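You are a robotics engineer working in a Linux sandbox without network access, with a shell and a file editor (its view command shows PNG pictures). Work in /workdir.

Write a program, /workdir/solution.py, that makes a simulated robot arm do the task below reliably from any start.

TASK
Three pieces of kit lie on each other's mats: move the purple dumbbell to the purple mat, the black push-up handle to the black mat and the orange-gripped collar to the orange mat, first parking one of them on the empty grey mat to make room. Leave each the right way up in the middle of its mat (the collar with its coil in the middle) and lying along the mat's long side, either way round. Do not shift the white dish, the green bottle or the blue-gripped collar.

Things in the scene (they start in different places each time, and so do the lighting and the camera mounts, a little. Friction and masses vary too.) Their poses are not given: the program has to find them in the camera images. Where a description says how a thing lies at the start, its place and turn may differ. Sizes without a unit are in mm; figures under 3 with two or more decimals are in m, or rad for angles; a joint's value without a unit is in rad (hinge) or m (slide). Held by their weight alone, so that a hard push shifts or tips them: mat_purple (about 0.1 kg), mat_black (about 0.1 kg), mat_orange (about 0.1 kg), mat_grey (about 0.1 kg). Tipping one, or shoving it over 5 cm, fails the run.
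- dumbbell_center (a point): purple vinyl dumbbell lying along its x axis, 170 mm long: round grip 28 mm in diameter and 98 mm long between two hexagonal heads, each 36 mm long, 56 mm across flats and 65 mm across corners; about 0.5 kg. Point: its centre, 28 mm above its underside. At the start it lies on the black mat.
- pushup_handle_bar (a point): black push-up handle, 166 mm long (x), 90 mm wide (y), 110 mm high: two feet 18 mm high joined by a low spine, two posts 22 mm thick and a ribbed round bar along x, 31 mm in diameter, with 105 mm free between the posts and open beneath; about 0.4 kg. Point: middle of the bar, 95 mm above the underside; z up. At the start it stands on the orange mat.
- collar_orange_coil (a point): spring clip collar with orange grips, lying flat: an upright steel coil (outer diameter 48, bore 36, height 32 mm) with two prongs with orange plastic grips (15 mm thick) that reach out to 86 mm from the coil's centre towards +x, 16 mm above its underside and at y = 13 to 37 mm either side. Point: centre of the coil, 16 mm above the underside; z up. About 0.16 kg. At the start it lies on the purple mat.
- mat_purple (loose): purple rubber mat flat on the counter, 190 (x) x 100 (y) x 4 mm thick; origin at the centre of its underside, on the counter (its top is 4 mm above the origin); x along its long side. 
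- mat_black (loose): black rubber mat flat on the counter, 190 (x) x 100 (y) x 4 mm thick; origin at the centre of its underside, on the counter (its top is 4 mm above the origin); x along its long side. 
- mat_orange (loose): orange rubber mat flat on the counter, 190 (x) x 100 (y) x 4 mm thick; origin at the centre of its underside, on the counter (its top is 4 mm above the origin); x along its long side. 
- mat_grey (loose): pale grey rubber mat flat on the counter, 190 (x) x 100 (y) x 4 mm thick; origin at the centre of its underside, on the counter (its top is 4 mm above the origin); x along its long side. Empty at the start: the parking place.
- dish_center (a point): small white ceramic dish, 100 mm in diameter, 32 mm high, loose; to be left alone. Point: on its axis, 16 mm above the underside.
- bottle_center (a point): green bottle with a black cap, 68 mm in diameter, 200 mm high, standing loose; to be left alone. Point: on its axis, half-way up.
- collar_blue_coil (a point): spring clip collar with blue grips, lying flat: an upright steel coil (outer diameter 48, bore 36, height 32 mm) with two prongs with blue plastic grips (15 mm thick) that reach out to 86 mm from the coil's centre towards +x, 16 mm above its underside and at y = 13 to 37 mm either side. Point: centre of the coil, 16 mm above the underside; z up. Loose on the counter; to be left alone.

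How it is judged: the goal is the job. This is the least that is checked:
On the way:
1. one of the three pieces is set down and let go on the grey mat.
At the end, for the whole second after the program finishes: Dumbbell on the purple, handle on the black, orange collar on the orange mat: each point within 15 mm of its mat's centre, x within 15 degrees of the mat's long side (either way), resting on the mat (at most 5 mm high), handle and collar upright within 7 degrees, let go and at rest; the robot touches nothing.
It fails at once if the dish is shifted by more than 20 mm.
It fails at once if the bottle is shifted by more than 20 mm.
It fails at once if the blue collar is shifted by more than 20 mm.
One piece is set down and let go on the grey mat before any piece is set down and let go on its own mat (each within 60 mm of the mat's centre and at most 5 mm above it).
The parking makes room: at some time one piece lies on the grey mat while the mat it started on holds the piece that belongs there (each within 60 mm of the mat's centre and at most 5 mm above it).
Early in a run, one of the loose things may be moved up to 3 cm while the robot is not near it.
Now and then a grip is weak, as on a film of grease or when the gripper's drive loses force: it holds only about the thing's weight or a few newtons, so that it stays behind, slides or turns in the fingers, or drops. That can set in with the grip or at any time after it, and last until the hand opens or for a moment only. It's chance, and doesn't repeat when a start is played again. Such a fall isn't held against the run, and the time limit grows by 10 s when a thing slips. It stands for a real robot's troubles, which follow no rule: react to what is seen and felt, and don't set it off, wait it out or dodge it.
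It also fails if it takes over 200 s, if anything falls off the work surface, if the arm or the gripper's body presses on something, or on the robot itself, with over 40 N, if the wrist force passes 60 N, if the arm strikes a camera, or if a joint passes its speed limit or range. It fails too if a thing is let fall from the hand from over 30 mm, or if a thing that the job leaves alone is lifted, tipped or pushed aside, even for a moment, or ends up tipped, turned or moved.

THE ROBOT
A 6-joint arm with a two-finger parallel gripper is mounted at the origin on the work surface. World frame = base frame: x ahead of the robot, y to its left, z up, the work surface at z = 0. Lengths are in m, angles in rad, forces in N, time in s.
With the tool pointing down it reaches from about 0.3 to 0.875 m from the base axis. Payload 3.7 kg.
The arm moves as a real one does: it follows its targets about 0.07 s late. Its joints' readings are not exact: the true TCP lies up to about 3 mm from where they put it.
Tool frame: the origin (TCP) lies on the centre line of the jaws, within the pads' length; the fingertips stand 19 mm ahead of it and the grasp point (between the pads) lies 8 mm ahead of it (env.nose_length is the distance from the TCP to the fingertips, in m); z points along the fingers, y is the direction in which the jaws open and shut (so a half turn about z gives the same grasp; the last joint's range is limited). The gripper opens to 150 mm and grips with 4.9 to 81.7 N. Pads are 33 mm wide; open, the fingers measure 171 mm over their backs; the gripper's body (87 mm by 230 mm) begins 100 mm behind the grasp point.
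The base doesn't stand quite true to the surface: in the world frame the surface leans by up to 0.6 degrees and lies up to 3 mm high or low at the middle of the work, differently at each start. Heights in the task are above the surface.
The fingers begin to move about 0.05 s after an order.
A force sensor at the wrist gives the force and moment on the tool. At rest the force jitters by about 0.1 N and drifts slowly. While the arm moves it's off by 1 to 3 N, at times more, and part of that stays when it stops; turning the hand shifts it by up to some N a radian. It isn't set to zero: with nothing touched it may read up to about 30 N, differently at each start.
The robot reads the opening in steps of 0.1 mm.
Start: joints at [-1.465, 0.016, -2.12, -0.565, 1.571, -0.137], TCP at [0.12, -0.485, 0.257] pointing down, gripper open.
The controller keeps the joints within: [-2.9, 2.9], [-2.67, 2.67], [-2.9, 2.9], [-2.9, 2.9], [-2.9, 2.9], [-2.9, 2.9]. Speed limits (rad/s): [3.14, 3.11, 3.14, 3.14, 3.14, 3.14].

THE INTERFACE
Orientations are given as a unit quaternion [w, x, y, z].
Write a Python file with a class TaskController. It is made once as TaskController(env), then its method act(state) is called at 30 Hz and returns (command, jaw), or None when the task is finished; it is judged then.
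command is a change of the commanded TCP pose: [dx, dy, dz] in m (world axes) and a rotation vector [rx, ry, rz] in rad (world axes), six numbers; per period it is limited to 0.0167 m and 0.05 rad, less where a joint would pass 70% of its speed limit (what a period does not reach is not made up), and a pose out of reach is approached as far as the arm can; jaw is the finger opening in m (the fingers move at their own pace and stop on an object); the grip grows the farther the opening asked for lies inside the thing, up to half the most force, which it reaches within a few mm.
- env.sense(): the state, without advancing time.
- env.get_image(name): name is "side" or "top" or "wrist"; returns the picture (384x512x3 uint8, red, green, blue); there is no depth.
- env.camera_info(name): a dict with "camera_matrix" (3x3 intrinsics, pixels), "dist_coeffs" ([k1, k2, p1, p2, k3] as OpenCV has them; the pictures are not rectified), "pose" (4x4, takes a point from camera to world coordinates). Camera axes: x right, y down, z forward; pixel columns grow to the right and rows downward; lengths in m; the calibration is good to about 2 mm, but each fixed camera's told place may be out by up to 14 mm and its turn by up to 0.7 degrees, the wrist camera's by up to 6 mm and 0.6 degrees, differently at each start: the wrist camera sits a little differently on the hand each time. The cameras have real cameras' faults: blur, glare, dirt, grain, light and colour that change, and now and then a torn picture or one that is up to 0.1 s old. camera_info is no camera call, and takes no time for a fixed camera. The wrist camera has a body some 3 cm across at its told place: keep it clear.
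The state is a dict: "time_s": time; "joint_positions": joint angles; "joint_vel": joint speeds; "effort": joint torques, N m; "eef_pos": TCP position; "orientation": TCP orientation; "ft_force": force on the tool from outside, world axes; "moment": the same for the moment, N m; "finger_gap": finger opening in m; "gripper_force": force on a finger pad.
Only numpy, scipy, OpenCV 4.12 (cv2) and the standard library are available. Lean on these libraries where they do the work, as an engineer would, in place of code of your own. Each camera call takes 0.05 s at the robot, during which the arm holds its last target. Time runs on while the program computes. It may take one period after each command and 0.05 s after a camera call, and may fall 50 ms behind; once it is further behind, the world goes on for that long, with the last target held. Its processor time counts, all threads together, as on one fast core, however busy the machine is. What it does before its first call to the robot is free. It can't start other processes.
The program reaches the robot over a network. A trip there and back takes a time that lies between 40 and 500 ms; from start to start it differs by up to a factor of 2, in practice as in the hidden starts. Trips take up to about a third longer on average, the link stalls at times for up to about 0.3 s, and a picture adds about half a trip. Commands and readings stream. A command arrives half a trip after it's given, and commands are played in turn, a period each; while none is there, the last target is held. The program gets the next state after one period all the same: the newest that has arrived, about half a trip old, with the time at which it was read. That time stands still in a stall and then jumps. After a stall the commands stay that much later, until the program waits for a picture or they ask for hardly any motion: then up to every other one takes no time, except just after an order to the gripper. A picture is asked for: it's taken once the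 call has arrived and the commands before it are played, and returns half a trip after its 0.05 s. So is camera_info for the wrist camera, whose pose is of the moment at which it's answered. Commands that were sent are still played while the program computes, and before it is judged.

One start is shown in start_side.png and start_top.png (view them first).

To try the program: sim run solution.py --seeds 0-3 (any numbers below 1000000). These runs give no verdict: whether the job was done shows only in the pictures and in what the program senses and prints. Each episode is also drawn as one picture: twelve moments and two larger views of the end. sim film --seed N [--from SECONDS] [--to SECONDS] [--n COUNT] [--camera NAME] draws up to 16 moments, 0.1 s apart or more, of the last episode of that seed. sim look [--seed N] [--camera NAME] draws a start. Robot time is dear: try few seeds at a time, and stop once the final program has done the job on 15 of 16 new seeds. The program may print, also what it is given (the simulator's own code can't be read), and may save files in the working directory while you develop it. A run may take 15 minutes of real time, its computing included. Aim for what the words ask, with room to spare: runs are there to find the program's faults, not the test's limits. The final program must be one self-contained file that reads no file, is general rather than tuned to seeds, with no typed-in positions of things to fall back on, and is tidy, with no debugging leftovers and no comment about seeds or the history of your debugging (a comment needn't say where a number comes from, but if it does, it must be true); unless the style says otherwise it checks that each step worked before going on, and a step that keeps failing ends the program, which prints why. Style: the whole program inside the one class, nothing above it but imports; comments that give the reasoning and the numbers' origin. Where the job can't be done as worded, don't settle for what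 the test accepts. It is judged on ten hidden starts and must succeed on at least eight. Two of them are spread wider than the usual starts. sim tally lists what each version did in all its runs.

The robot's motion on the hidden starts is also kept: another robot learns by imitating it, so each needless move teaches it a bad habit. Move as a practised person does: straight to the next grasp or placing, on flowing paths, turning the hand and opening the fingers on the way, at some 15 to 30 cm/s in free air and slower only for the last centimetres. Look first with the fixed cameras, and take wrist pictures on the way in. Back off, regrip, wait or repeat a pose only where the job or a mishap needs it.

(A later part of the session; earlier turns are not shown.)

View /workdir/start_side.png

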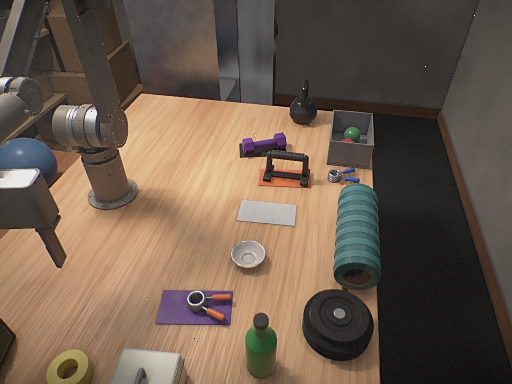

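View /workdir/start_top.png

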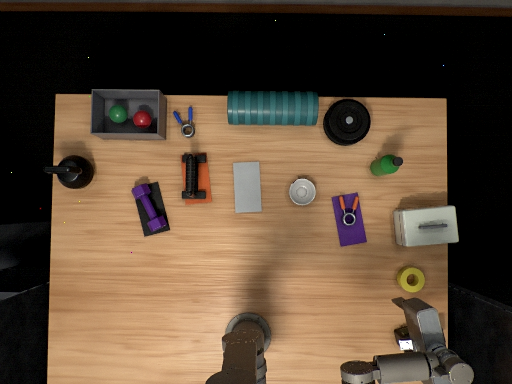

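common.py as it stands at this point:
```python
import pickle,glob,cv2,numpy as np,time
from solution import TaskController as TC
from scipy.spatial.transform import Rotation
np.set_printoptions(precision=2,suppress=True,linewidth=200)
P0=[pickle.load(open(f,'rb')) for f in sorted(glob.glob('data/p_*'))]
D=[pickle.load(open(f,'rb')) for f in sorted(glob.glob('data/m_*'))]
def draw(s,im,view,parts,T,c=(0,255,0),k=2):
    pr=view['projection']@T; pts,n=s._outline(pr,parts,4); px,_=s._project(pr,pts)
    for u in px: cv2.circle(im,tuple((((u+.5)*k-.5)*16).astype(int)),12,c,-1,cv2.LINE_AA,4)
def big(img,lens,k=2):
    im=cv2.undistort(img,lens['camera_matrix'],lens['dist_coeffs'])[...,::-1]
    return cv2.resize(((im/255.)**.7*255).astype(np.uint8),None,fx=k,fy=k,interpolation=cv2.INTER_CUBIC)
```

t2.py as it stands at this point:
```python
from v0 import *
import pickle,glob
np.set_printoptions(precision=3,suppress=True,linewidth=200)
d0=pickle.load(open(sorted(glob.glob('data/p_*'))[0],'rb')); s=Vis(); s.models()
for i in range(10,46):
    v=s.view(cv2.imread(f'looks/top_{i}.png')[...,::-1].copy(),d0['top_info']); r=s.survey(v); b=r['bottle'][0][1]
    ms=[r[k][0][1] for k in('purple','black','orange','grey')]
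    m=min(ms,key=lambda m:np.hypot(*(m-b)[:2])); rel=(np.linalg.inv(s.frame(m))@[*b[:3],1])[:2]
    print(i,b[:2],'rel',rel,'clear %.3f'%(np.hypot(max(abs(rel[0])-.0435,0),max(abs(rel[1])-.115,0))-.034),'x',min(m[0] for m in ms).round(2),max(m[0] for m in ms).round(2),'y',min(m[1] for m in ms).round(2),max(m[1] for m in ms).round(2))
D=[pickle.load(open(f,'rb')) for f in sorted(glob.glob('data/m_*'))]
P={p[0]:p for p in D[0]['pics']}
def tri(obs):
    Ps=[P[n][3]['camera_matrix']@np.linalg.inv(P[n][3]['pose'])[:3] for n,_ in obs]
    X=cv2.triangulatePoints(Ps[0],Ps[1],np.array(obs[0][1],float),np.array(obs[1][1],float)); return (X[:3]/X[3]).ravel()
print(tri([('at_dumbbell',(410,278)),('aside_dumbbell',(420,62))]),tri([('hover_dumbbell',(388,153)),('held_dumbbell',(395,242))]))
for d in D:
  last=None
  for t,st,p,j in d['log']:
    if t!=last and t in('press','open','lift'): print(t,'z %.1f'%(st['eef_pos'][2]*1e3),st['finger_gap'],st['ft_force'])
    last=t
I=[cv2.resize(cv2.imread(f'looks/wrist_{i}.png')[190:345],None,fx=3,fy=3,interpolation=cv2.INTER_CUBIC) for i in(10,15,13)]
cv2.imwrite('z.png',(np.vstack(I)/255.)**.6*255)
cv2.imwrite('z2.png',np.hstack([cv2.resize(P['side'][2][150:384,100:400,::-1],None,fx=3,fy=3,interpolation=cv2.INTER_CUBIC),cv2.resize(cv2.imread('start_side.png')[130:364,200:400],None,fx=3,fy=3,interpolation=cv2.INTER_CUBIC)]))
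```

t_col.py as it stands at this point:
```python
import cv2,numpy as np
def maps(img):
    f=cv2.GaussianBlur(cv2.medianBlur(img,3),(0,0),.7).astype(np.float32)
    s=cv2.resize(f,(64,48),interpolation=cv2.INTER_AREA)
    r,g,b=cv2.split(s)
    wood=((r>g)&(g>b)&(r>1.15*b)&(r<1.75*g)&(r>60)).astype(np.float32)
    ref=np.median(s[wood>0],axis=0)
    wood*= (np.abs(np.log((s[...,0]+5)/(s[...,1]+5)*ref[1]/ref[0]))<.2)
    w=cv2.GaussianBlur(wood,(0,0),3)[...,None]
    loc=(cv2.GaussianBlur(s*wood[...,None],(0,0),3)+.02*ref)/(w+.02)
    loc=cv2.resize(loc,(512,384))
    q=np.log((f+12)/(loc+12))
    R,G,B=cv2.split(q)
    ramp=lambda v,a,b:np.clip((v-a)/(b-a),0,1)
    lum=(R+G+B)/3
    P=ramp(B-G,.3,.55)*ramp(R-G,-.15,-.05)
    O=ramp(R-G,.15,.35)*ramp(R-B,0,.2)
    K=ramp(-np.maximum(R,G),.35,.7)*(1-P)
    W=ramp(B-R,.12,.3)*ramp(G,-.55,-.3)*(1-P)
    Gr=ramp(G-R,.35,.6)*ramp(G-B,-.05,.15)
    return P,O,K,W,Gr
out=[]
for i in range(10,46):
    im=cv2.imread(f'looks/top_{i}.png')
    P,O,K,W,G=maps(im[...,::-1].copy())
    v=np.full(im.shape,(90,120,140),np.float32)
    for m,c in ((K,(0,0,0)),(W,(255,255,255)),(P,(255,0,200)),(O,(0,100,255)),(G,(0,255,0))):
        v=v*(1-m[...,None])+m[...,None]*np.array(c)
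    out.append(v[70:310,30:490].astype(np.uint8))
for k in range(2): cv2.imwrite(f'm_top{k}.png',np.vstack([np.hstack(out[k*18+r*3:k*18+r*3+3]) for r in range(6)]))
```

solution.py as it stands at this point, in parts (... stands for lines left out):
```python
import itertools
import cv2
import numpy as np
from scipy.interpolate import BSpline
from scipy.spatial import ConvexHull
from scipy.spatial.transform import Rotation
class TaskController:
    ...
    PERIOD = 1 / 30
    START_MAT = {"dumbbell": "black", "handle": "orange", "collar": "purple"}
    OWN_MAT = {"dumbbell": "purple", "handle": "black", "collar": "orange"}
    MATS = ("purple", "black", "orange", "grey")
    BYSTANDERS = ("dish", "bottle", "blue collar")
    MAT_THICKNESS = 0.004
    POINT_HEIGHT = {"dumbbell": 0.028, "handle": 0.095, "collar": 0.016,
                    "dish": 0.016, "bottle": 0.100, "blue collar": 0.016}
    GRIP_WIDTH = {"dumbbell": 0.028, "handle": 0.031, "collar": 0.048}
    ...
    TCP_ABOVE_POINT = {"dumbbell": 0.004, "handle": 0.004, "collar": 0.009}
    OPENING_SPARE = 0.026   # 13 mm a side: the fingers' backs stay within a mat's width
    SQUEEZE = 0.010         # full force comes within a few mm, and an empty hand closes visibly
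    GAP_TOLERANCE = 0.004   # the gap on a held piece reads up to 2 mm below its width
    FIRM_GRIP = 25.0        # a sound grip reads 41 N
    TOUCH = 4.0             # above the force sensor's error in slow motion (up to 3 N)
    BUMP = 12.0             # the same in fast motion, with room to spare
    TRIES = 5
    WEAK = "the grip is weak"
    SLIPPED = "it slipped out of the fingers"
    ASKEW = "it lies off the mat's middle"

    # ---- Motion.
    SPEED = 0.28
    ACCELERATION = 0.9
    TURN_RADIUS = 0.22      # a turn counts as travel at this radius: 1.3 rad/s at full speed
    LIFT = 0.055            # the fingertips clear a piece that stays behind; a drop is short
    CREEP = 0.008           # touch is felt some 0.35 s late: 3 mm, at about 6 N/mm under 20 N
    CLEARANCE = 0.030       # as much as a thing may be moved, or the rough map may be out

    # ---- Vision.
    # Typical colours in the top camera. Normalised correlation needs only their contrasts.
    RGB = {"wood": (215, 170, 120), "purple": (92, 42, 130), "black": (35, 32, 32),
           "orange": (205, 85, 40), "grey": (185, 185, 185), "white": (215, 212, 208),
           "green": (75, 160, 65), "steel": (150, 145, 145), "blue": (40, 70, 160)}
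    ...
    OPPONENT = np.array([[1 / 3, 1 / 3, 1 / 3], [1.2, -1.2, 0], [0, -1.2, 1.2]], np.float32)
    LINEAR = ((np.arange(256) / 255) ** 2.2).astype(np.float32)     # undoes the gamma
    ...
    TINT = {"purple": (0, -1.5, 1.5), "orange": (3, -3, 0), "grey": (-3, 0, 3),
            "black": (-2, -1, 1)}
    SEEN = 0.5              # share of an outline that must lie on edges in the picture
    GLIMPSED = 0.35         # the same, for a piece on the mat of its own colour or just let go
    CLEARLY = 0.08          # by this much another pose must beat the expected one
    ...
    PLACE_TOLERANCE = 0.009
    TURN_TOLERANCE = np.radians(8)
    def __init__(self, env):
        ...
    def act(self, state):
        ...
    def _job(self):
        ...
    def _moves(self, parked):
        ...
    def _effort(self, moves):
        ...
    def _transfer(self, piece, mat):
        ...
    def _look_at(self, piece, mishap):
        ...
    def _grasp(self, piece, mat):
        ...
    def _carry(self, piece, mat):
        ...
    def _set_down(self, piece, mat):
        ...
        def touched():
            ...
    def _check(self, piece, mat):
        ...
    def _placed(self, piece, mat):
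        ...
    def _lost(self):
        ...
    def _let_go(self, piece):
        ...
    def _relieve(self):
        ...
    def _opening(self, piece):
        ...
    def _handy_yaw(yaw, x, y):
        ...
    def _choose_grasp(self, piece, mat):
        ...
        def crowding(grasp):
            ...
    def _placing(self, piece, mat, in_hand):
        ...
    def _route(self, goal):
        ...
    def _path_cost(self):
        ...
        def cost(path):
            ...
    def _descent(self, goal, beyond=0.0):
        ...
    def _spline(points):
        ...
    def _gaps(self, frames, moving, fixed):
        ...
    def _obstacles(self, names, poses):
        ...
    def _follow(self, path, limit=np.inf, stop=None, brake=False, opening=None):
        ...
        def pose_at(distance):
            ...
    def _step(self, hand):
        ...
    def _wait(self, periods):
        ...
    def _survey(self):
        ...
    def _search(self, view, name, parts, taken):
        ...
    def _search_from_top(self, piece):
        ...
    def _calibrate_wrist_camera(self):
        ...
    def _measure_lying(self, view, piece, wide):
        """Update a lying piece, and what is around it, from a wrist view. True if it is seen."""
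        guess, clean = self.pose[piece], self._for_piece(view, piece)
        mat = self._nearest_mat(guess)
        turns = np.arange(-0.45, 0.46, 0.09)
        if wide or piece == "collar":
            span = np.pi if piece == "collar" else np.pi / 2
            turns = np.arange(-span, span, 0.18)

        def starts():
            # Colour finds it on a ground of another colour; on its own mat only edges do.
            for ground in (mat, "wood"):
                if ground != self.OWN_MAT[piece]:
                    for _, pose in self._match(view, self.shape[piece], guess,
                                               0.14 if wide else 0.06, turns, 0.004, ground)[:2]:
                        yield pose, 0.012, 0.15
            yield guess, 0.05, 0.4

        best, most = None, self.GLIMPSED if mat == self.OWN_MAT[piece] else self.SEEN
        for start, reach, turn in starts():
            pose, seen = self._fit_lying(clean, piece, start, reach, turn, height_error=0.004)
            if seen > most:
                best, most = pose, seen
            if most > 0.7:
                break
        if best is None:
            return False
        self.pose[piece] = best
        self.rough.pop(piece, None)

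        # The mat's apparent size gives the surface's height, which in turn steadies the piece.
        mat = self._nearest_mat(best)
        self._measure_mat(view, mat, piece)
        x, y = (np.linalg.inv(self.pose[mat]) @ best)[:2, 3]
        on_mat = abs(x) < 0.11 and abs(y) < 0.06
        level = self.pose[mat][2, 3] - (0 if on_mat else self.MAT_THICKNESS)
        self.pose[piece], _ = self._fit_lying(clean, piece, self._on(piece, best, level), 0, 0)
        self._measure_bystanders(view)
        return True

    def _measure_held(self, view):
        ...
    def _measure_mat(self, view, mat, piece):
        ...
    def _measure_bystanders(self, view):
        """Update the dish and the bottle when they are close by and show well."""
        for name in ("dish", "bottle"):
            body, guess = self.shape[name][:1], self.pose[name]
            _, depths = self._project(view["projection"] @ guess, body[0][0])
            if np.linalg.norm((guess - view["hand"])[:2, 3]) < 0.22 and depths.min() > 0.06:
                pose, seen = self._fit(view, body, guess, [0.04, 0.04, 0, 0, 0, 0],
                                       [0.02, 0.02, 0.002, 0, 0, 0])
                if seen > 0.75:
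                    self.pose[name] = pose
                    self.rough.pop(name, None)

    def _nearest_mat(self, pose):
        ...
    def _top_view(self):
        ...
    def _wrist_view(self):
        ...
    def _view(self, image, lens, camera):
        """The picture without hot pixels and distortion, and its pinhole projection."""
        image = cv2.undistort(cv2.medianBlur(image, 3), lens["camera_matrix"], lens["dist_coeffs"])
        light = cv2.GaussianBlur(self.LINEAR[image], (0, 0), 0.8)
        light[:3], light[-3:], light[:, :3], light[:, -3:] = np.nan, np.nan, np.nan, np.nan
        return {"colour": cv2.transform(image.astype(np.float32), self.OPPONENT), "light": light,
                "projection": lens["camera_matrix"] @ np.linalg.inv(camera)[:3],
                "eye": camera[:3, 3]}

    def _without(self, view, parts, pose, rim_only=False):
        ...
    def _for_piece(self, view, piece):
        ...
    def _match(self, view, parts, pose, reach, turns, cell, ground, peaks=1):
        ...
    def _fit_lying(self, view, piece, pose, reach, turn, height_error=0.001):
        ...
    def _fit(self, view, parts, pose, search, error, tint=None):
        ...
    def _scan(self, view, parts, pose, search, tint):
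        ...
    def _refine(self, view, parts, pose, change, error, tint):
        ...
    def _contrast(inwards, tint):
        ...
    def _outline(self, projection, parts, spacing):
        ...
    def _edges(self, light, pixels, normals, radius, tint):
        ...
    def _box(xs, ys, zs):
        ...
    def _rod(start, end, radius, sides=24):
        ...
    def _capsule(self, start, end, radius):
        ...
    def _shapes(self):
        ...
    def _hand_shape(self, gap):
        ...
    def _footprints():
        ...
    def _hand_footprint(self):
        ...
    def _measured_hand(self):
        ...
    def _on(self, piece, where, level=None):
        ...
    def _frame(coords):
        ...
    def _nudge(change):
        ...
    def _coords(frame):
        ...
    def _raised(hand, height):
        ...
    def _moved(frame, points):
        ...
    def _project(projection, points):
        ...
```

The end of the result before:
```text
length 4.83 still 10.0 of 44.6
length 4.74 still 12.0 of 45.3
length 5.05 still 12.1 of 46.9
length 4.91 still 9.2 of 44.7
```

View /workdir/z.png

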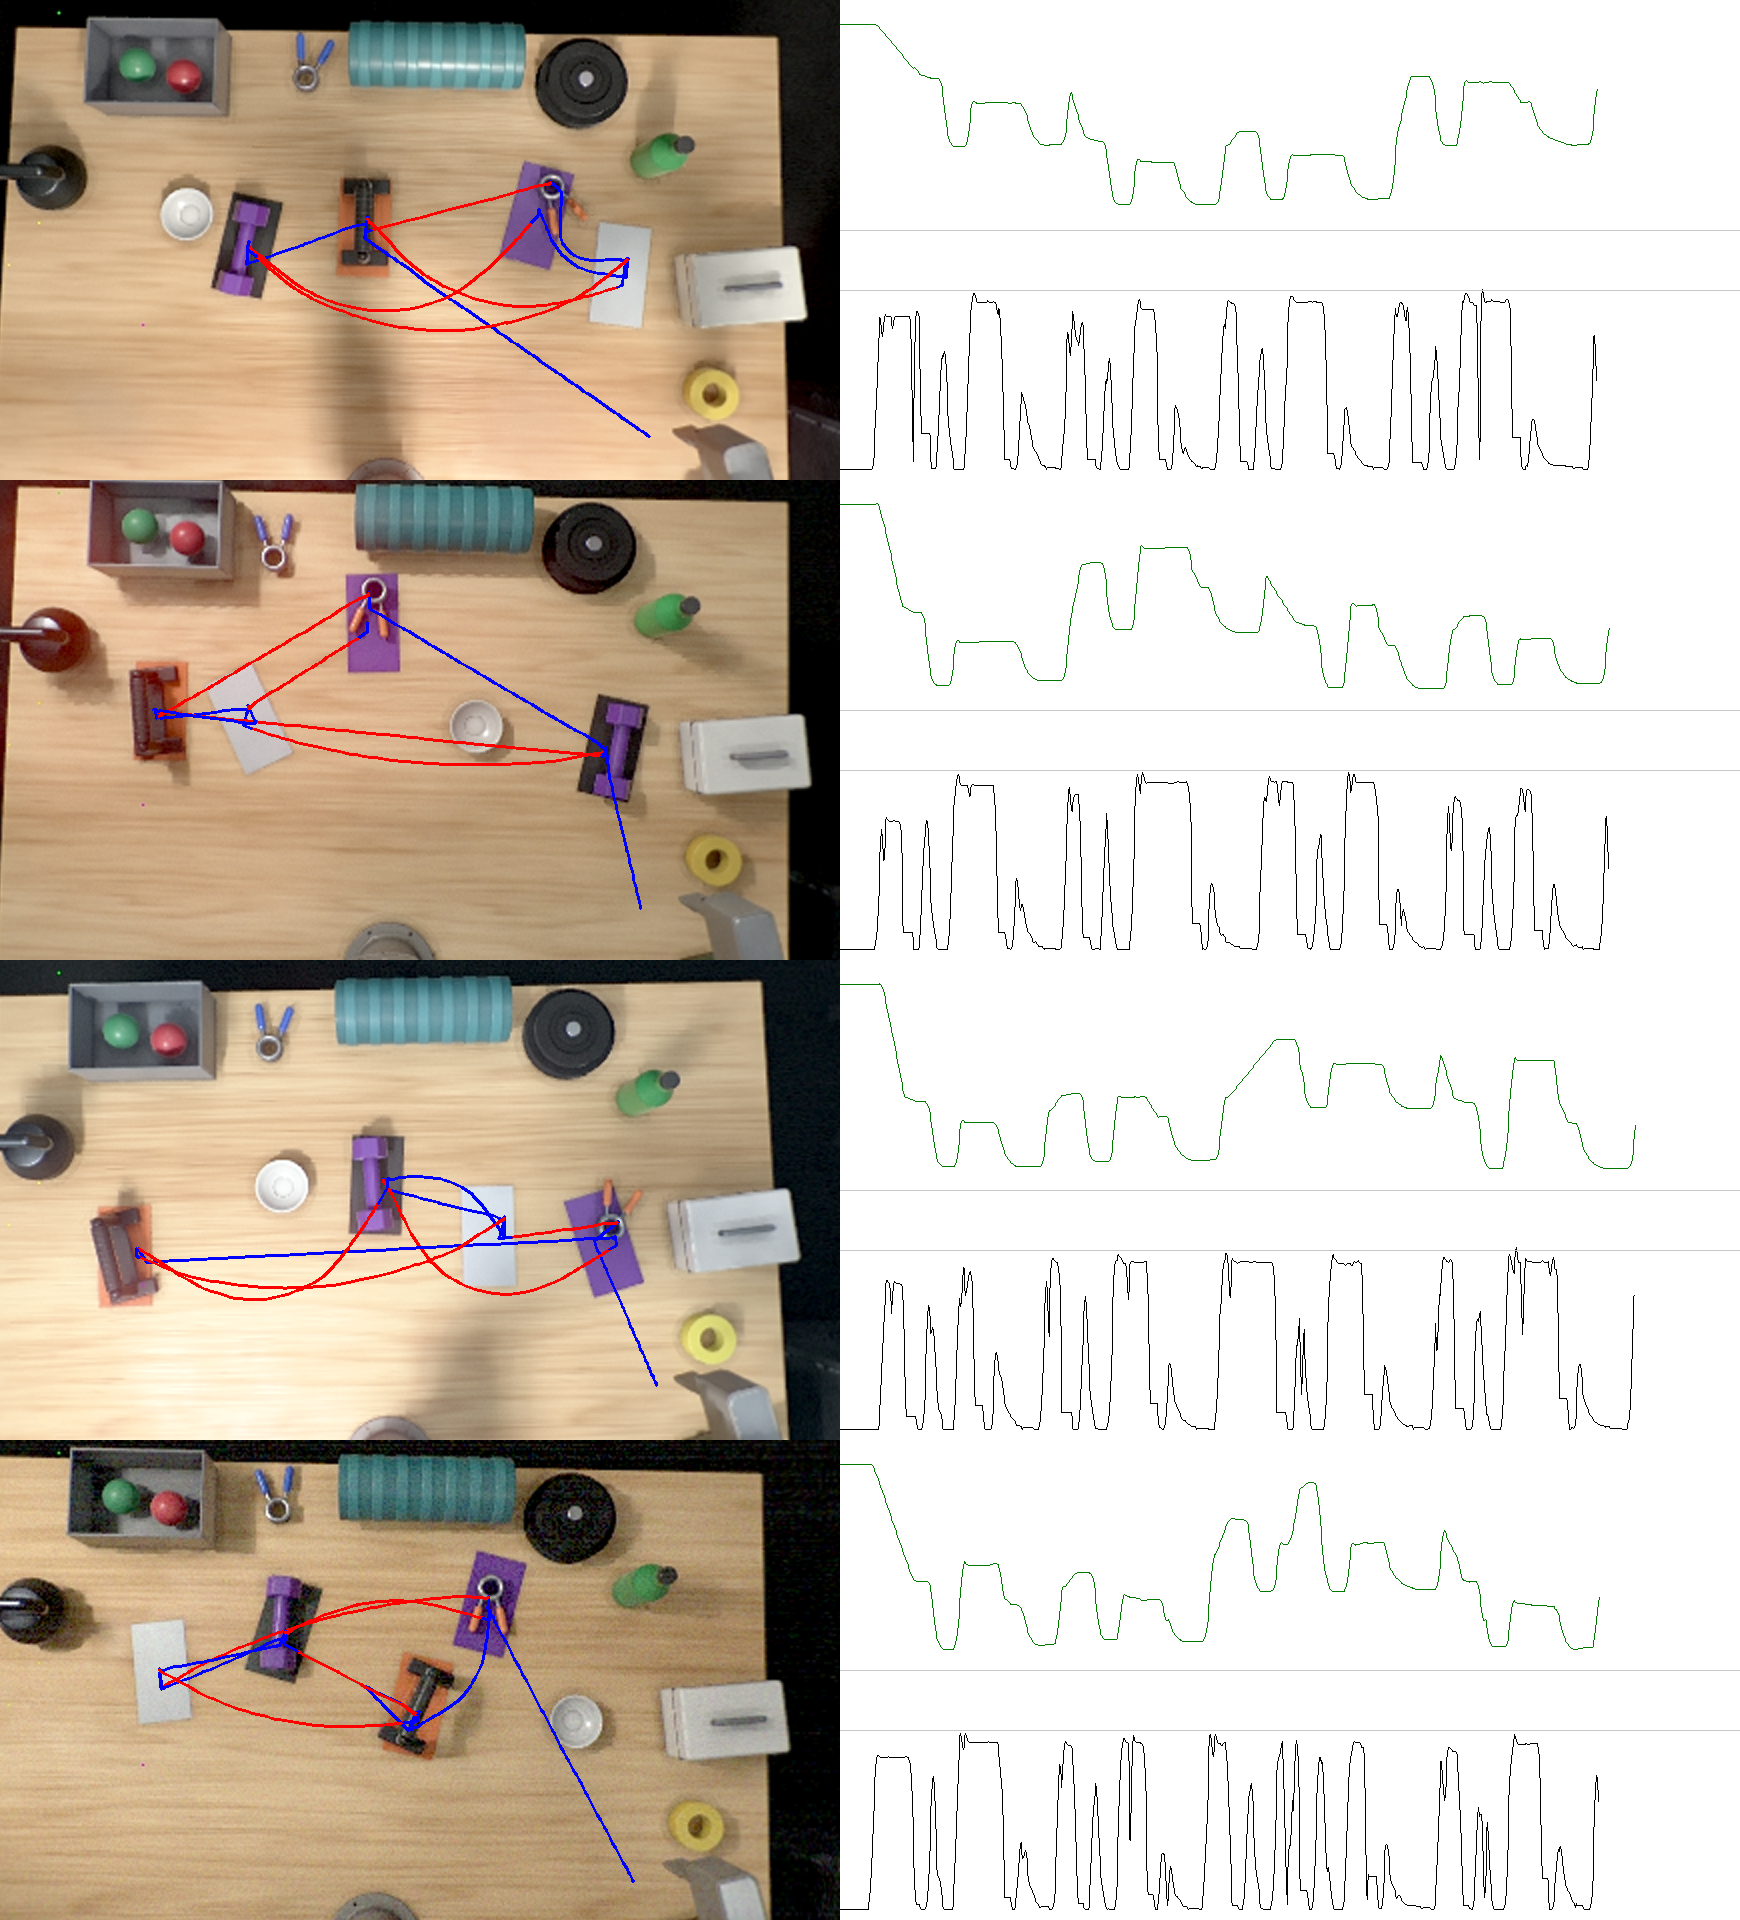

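```bash
cd /workdir; python3 - <<'E'
s=open('solution.py').read()
def rep(a,b):
    global s
    assert s.count(a)==1,(a,s.count(a)); s=s.replace(a,b)
rep("0.14 if wide else 0.06","0.14 if wide else 0.07")
rep("LIFT = 0.055 ","LIFT = 0.060 ")
rep('''        mat = self._nearest_mat(best)
''','''        if mat in self.rough:       # it is out by about as much as the piece on it was
            self.pose[mat] = self._frame([*(best - guess)[:2, 3], 0, 0, 0]) @ self.pose[mat]
        mat = self._nearest_mat(best)
''')
open('solution.py','w').write(s)
E
for s in $(seq 46 93); do p=$(sim look --seed $s --camera top | awk '{print $2}'); mv $p looks/top_$s.png; done
cat > t_sv.py <<'E'
from common import *
class Env:
    def get_image(e,n): return e.im
    def camera_info(e,n): return P0[0]['top_info']
s=TC(Env()); out=[]; f=s._search; sc={}
def g(v,n,*a):
    r=f(v,n,*a); sc[n]=r[0]; return r
s._search=g; S=[]
for i in range(10,94):
    im=cv2.imread(f'looks/top_{i}.png'); s.env.im=im[...,::-1].copy()
    try: s._survey()
    except RuntimeError as e: print(i,e,sc); continue
    S.append(list(sc.values()))
    if min(sc.values())<.62: print(i,{k:round(v,2) for k,v in sc.items()})
    v=s._top_view(); im=cv2.resize(im,None,fx=1.3,fy=1.3)
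    for k,T in s.pose.items():
        for q,_ in s.shape[k]:
            u,_=s._project(v['projection']@T,q)
            cv2.polylines(im,[cv2.convexHull((u*1.3+.15).round().astype(np.int32))],True,{'black':(0,255,255),'orange':(255,255,0),'purple':(0,255,0),'grey':(255,0,0),'dish':(0,0,255),'bottle':(0,0,255)}.get(k,(255,255,255)))
    im=im[115:345,110:560].copy(); cv2.putText(im,str(i),(3,222),0,.5,(0,0,0)); out.append(im)
print(np.min(S,0),np.median(S,0))
while len(out)%28: out.append(out[0]*0)
for k in range(3): cv2.imwrite(f'm_top{k}.png',np.vstack([np.hstack(out[k*28+r*4:k*28+r*4+4]) for r in range(7)]))
E
python3 t_sv.py
```

View /workdir/m_top0.png

View /workdir/m_top1.png

View /workdir/m_top2.png

```text
15 {'black': 0.88, 'orange': 0.83, 'purple': 0.72, 'grey': 0.8, 'dish': 0.71, 'bottle': 0.67, 'blue collar': 0.44}
29 {'black': 0.84, 'orange': 0.86, 'purple': 0.73, 'grey': 0.85, 'dish': 0.59, 'bottle': 0.8, 'blue collar': 0.78}
32 {'black': 0.82, 'orange': 0.86, 'purple': 0.7, 'grey': 0.6, 'dish': 0.74, 'bottle': 0.88, 'blue collar': 0.72}
35 {'black': 0.84, 'orange': 0.85, 'purple': 0.76, 'grey': 0.76, 'dish': 0.58, 'bottle': 0.82, 'blue collar': 0.85}
37 {'black': 0.86, 'orange': 0.77, 'purple': 0.78, 'grey': 0.9, 'dish': 0.55, 'bottle': 0.9, 'blue collar': 0.82}
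44 {'black': 0.85, 'orange': 0.88, 'purple': 0.81, 'grey': 0.89, 'dish': 0.59, 'bottle': 0.85, 'blue collar': 0.65}
48 {'black': 0.79, 'orange': 0.86, 'purple': 0.75, 'grey': 0.81, 'dish': 0.62, 'bottle': 0.87, 'blue collar': 0.64}
51 {'black': 0.86, 'orange': 0.8, 'purple': 0.83, 'grey': 0.83, 'dish': 0.61, 'bottle': 0.89, 'blue collar': 0.83}
52 {'black': 0.89, 'orange': 0.89, 'purple': 0.84, 'grey': 0.77, 'dish': 0.57, 'bottle': 0.71, 'blue collar': 0.74}
69 {'black': 0.91, 'orange': 0.88, 'purple': 0.72, 'grey': 0.82, 'dish': 0.69, 'bottle': 0.62, 'blue collar': 0.75}
74 {'black': 0.89, 'orange': 0.86, 'purple': 0.84, 'grey': 0.82, 'dish': 0.62, 'bottle': 0.86, 'blue collar': 0.79}
84 {'black': 0.89, 'orange': 0.82, 'purple': 0.69, 'grey': 0.88, 'dish': 0.76, 'bottle': 0.61, 'blue collar': 0.79}
89 {'black': 0.92, 'orange': 0.79, 'purple': 0.72, 'grey': 0.83, 'dish': 0.62, 'bottle': 0.85, 'blue collar': 0.67}
[0.78 0.74 0.63 0.6  0.55 0.61 0.44] [0.85 0.86 0.79 0.84 0.74 0.81 0.81]
```

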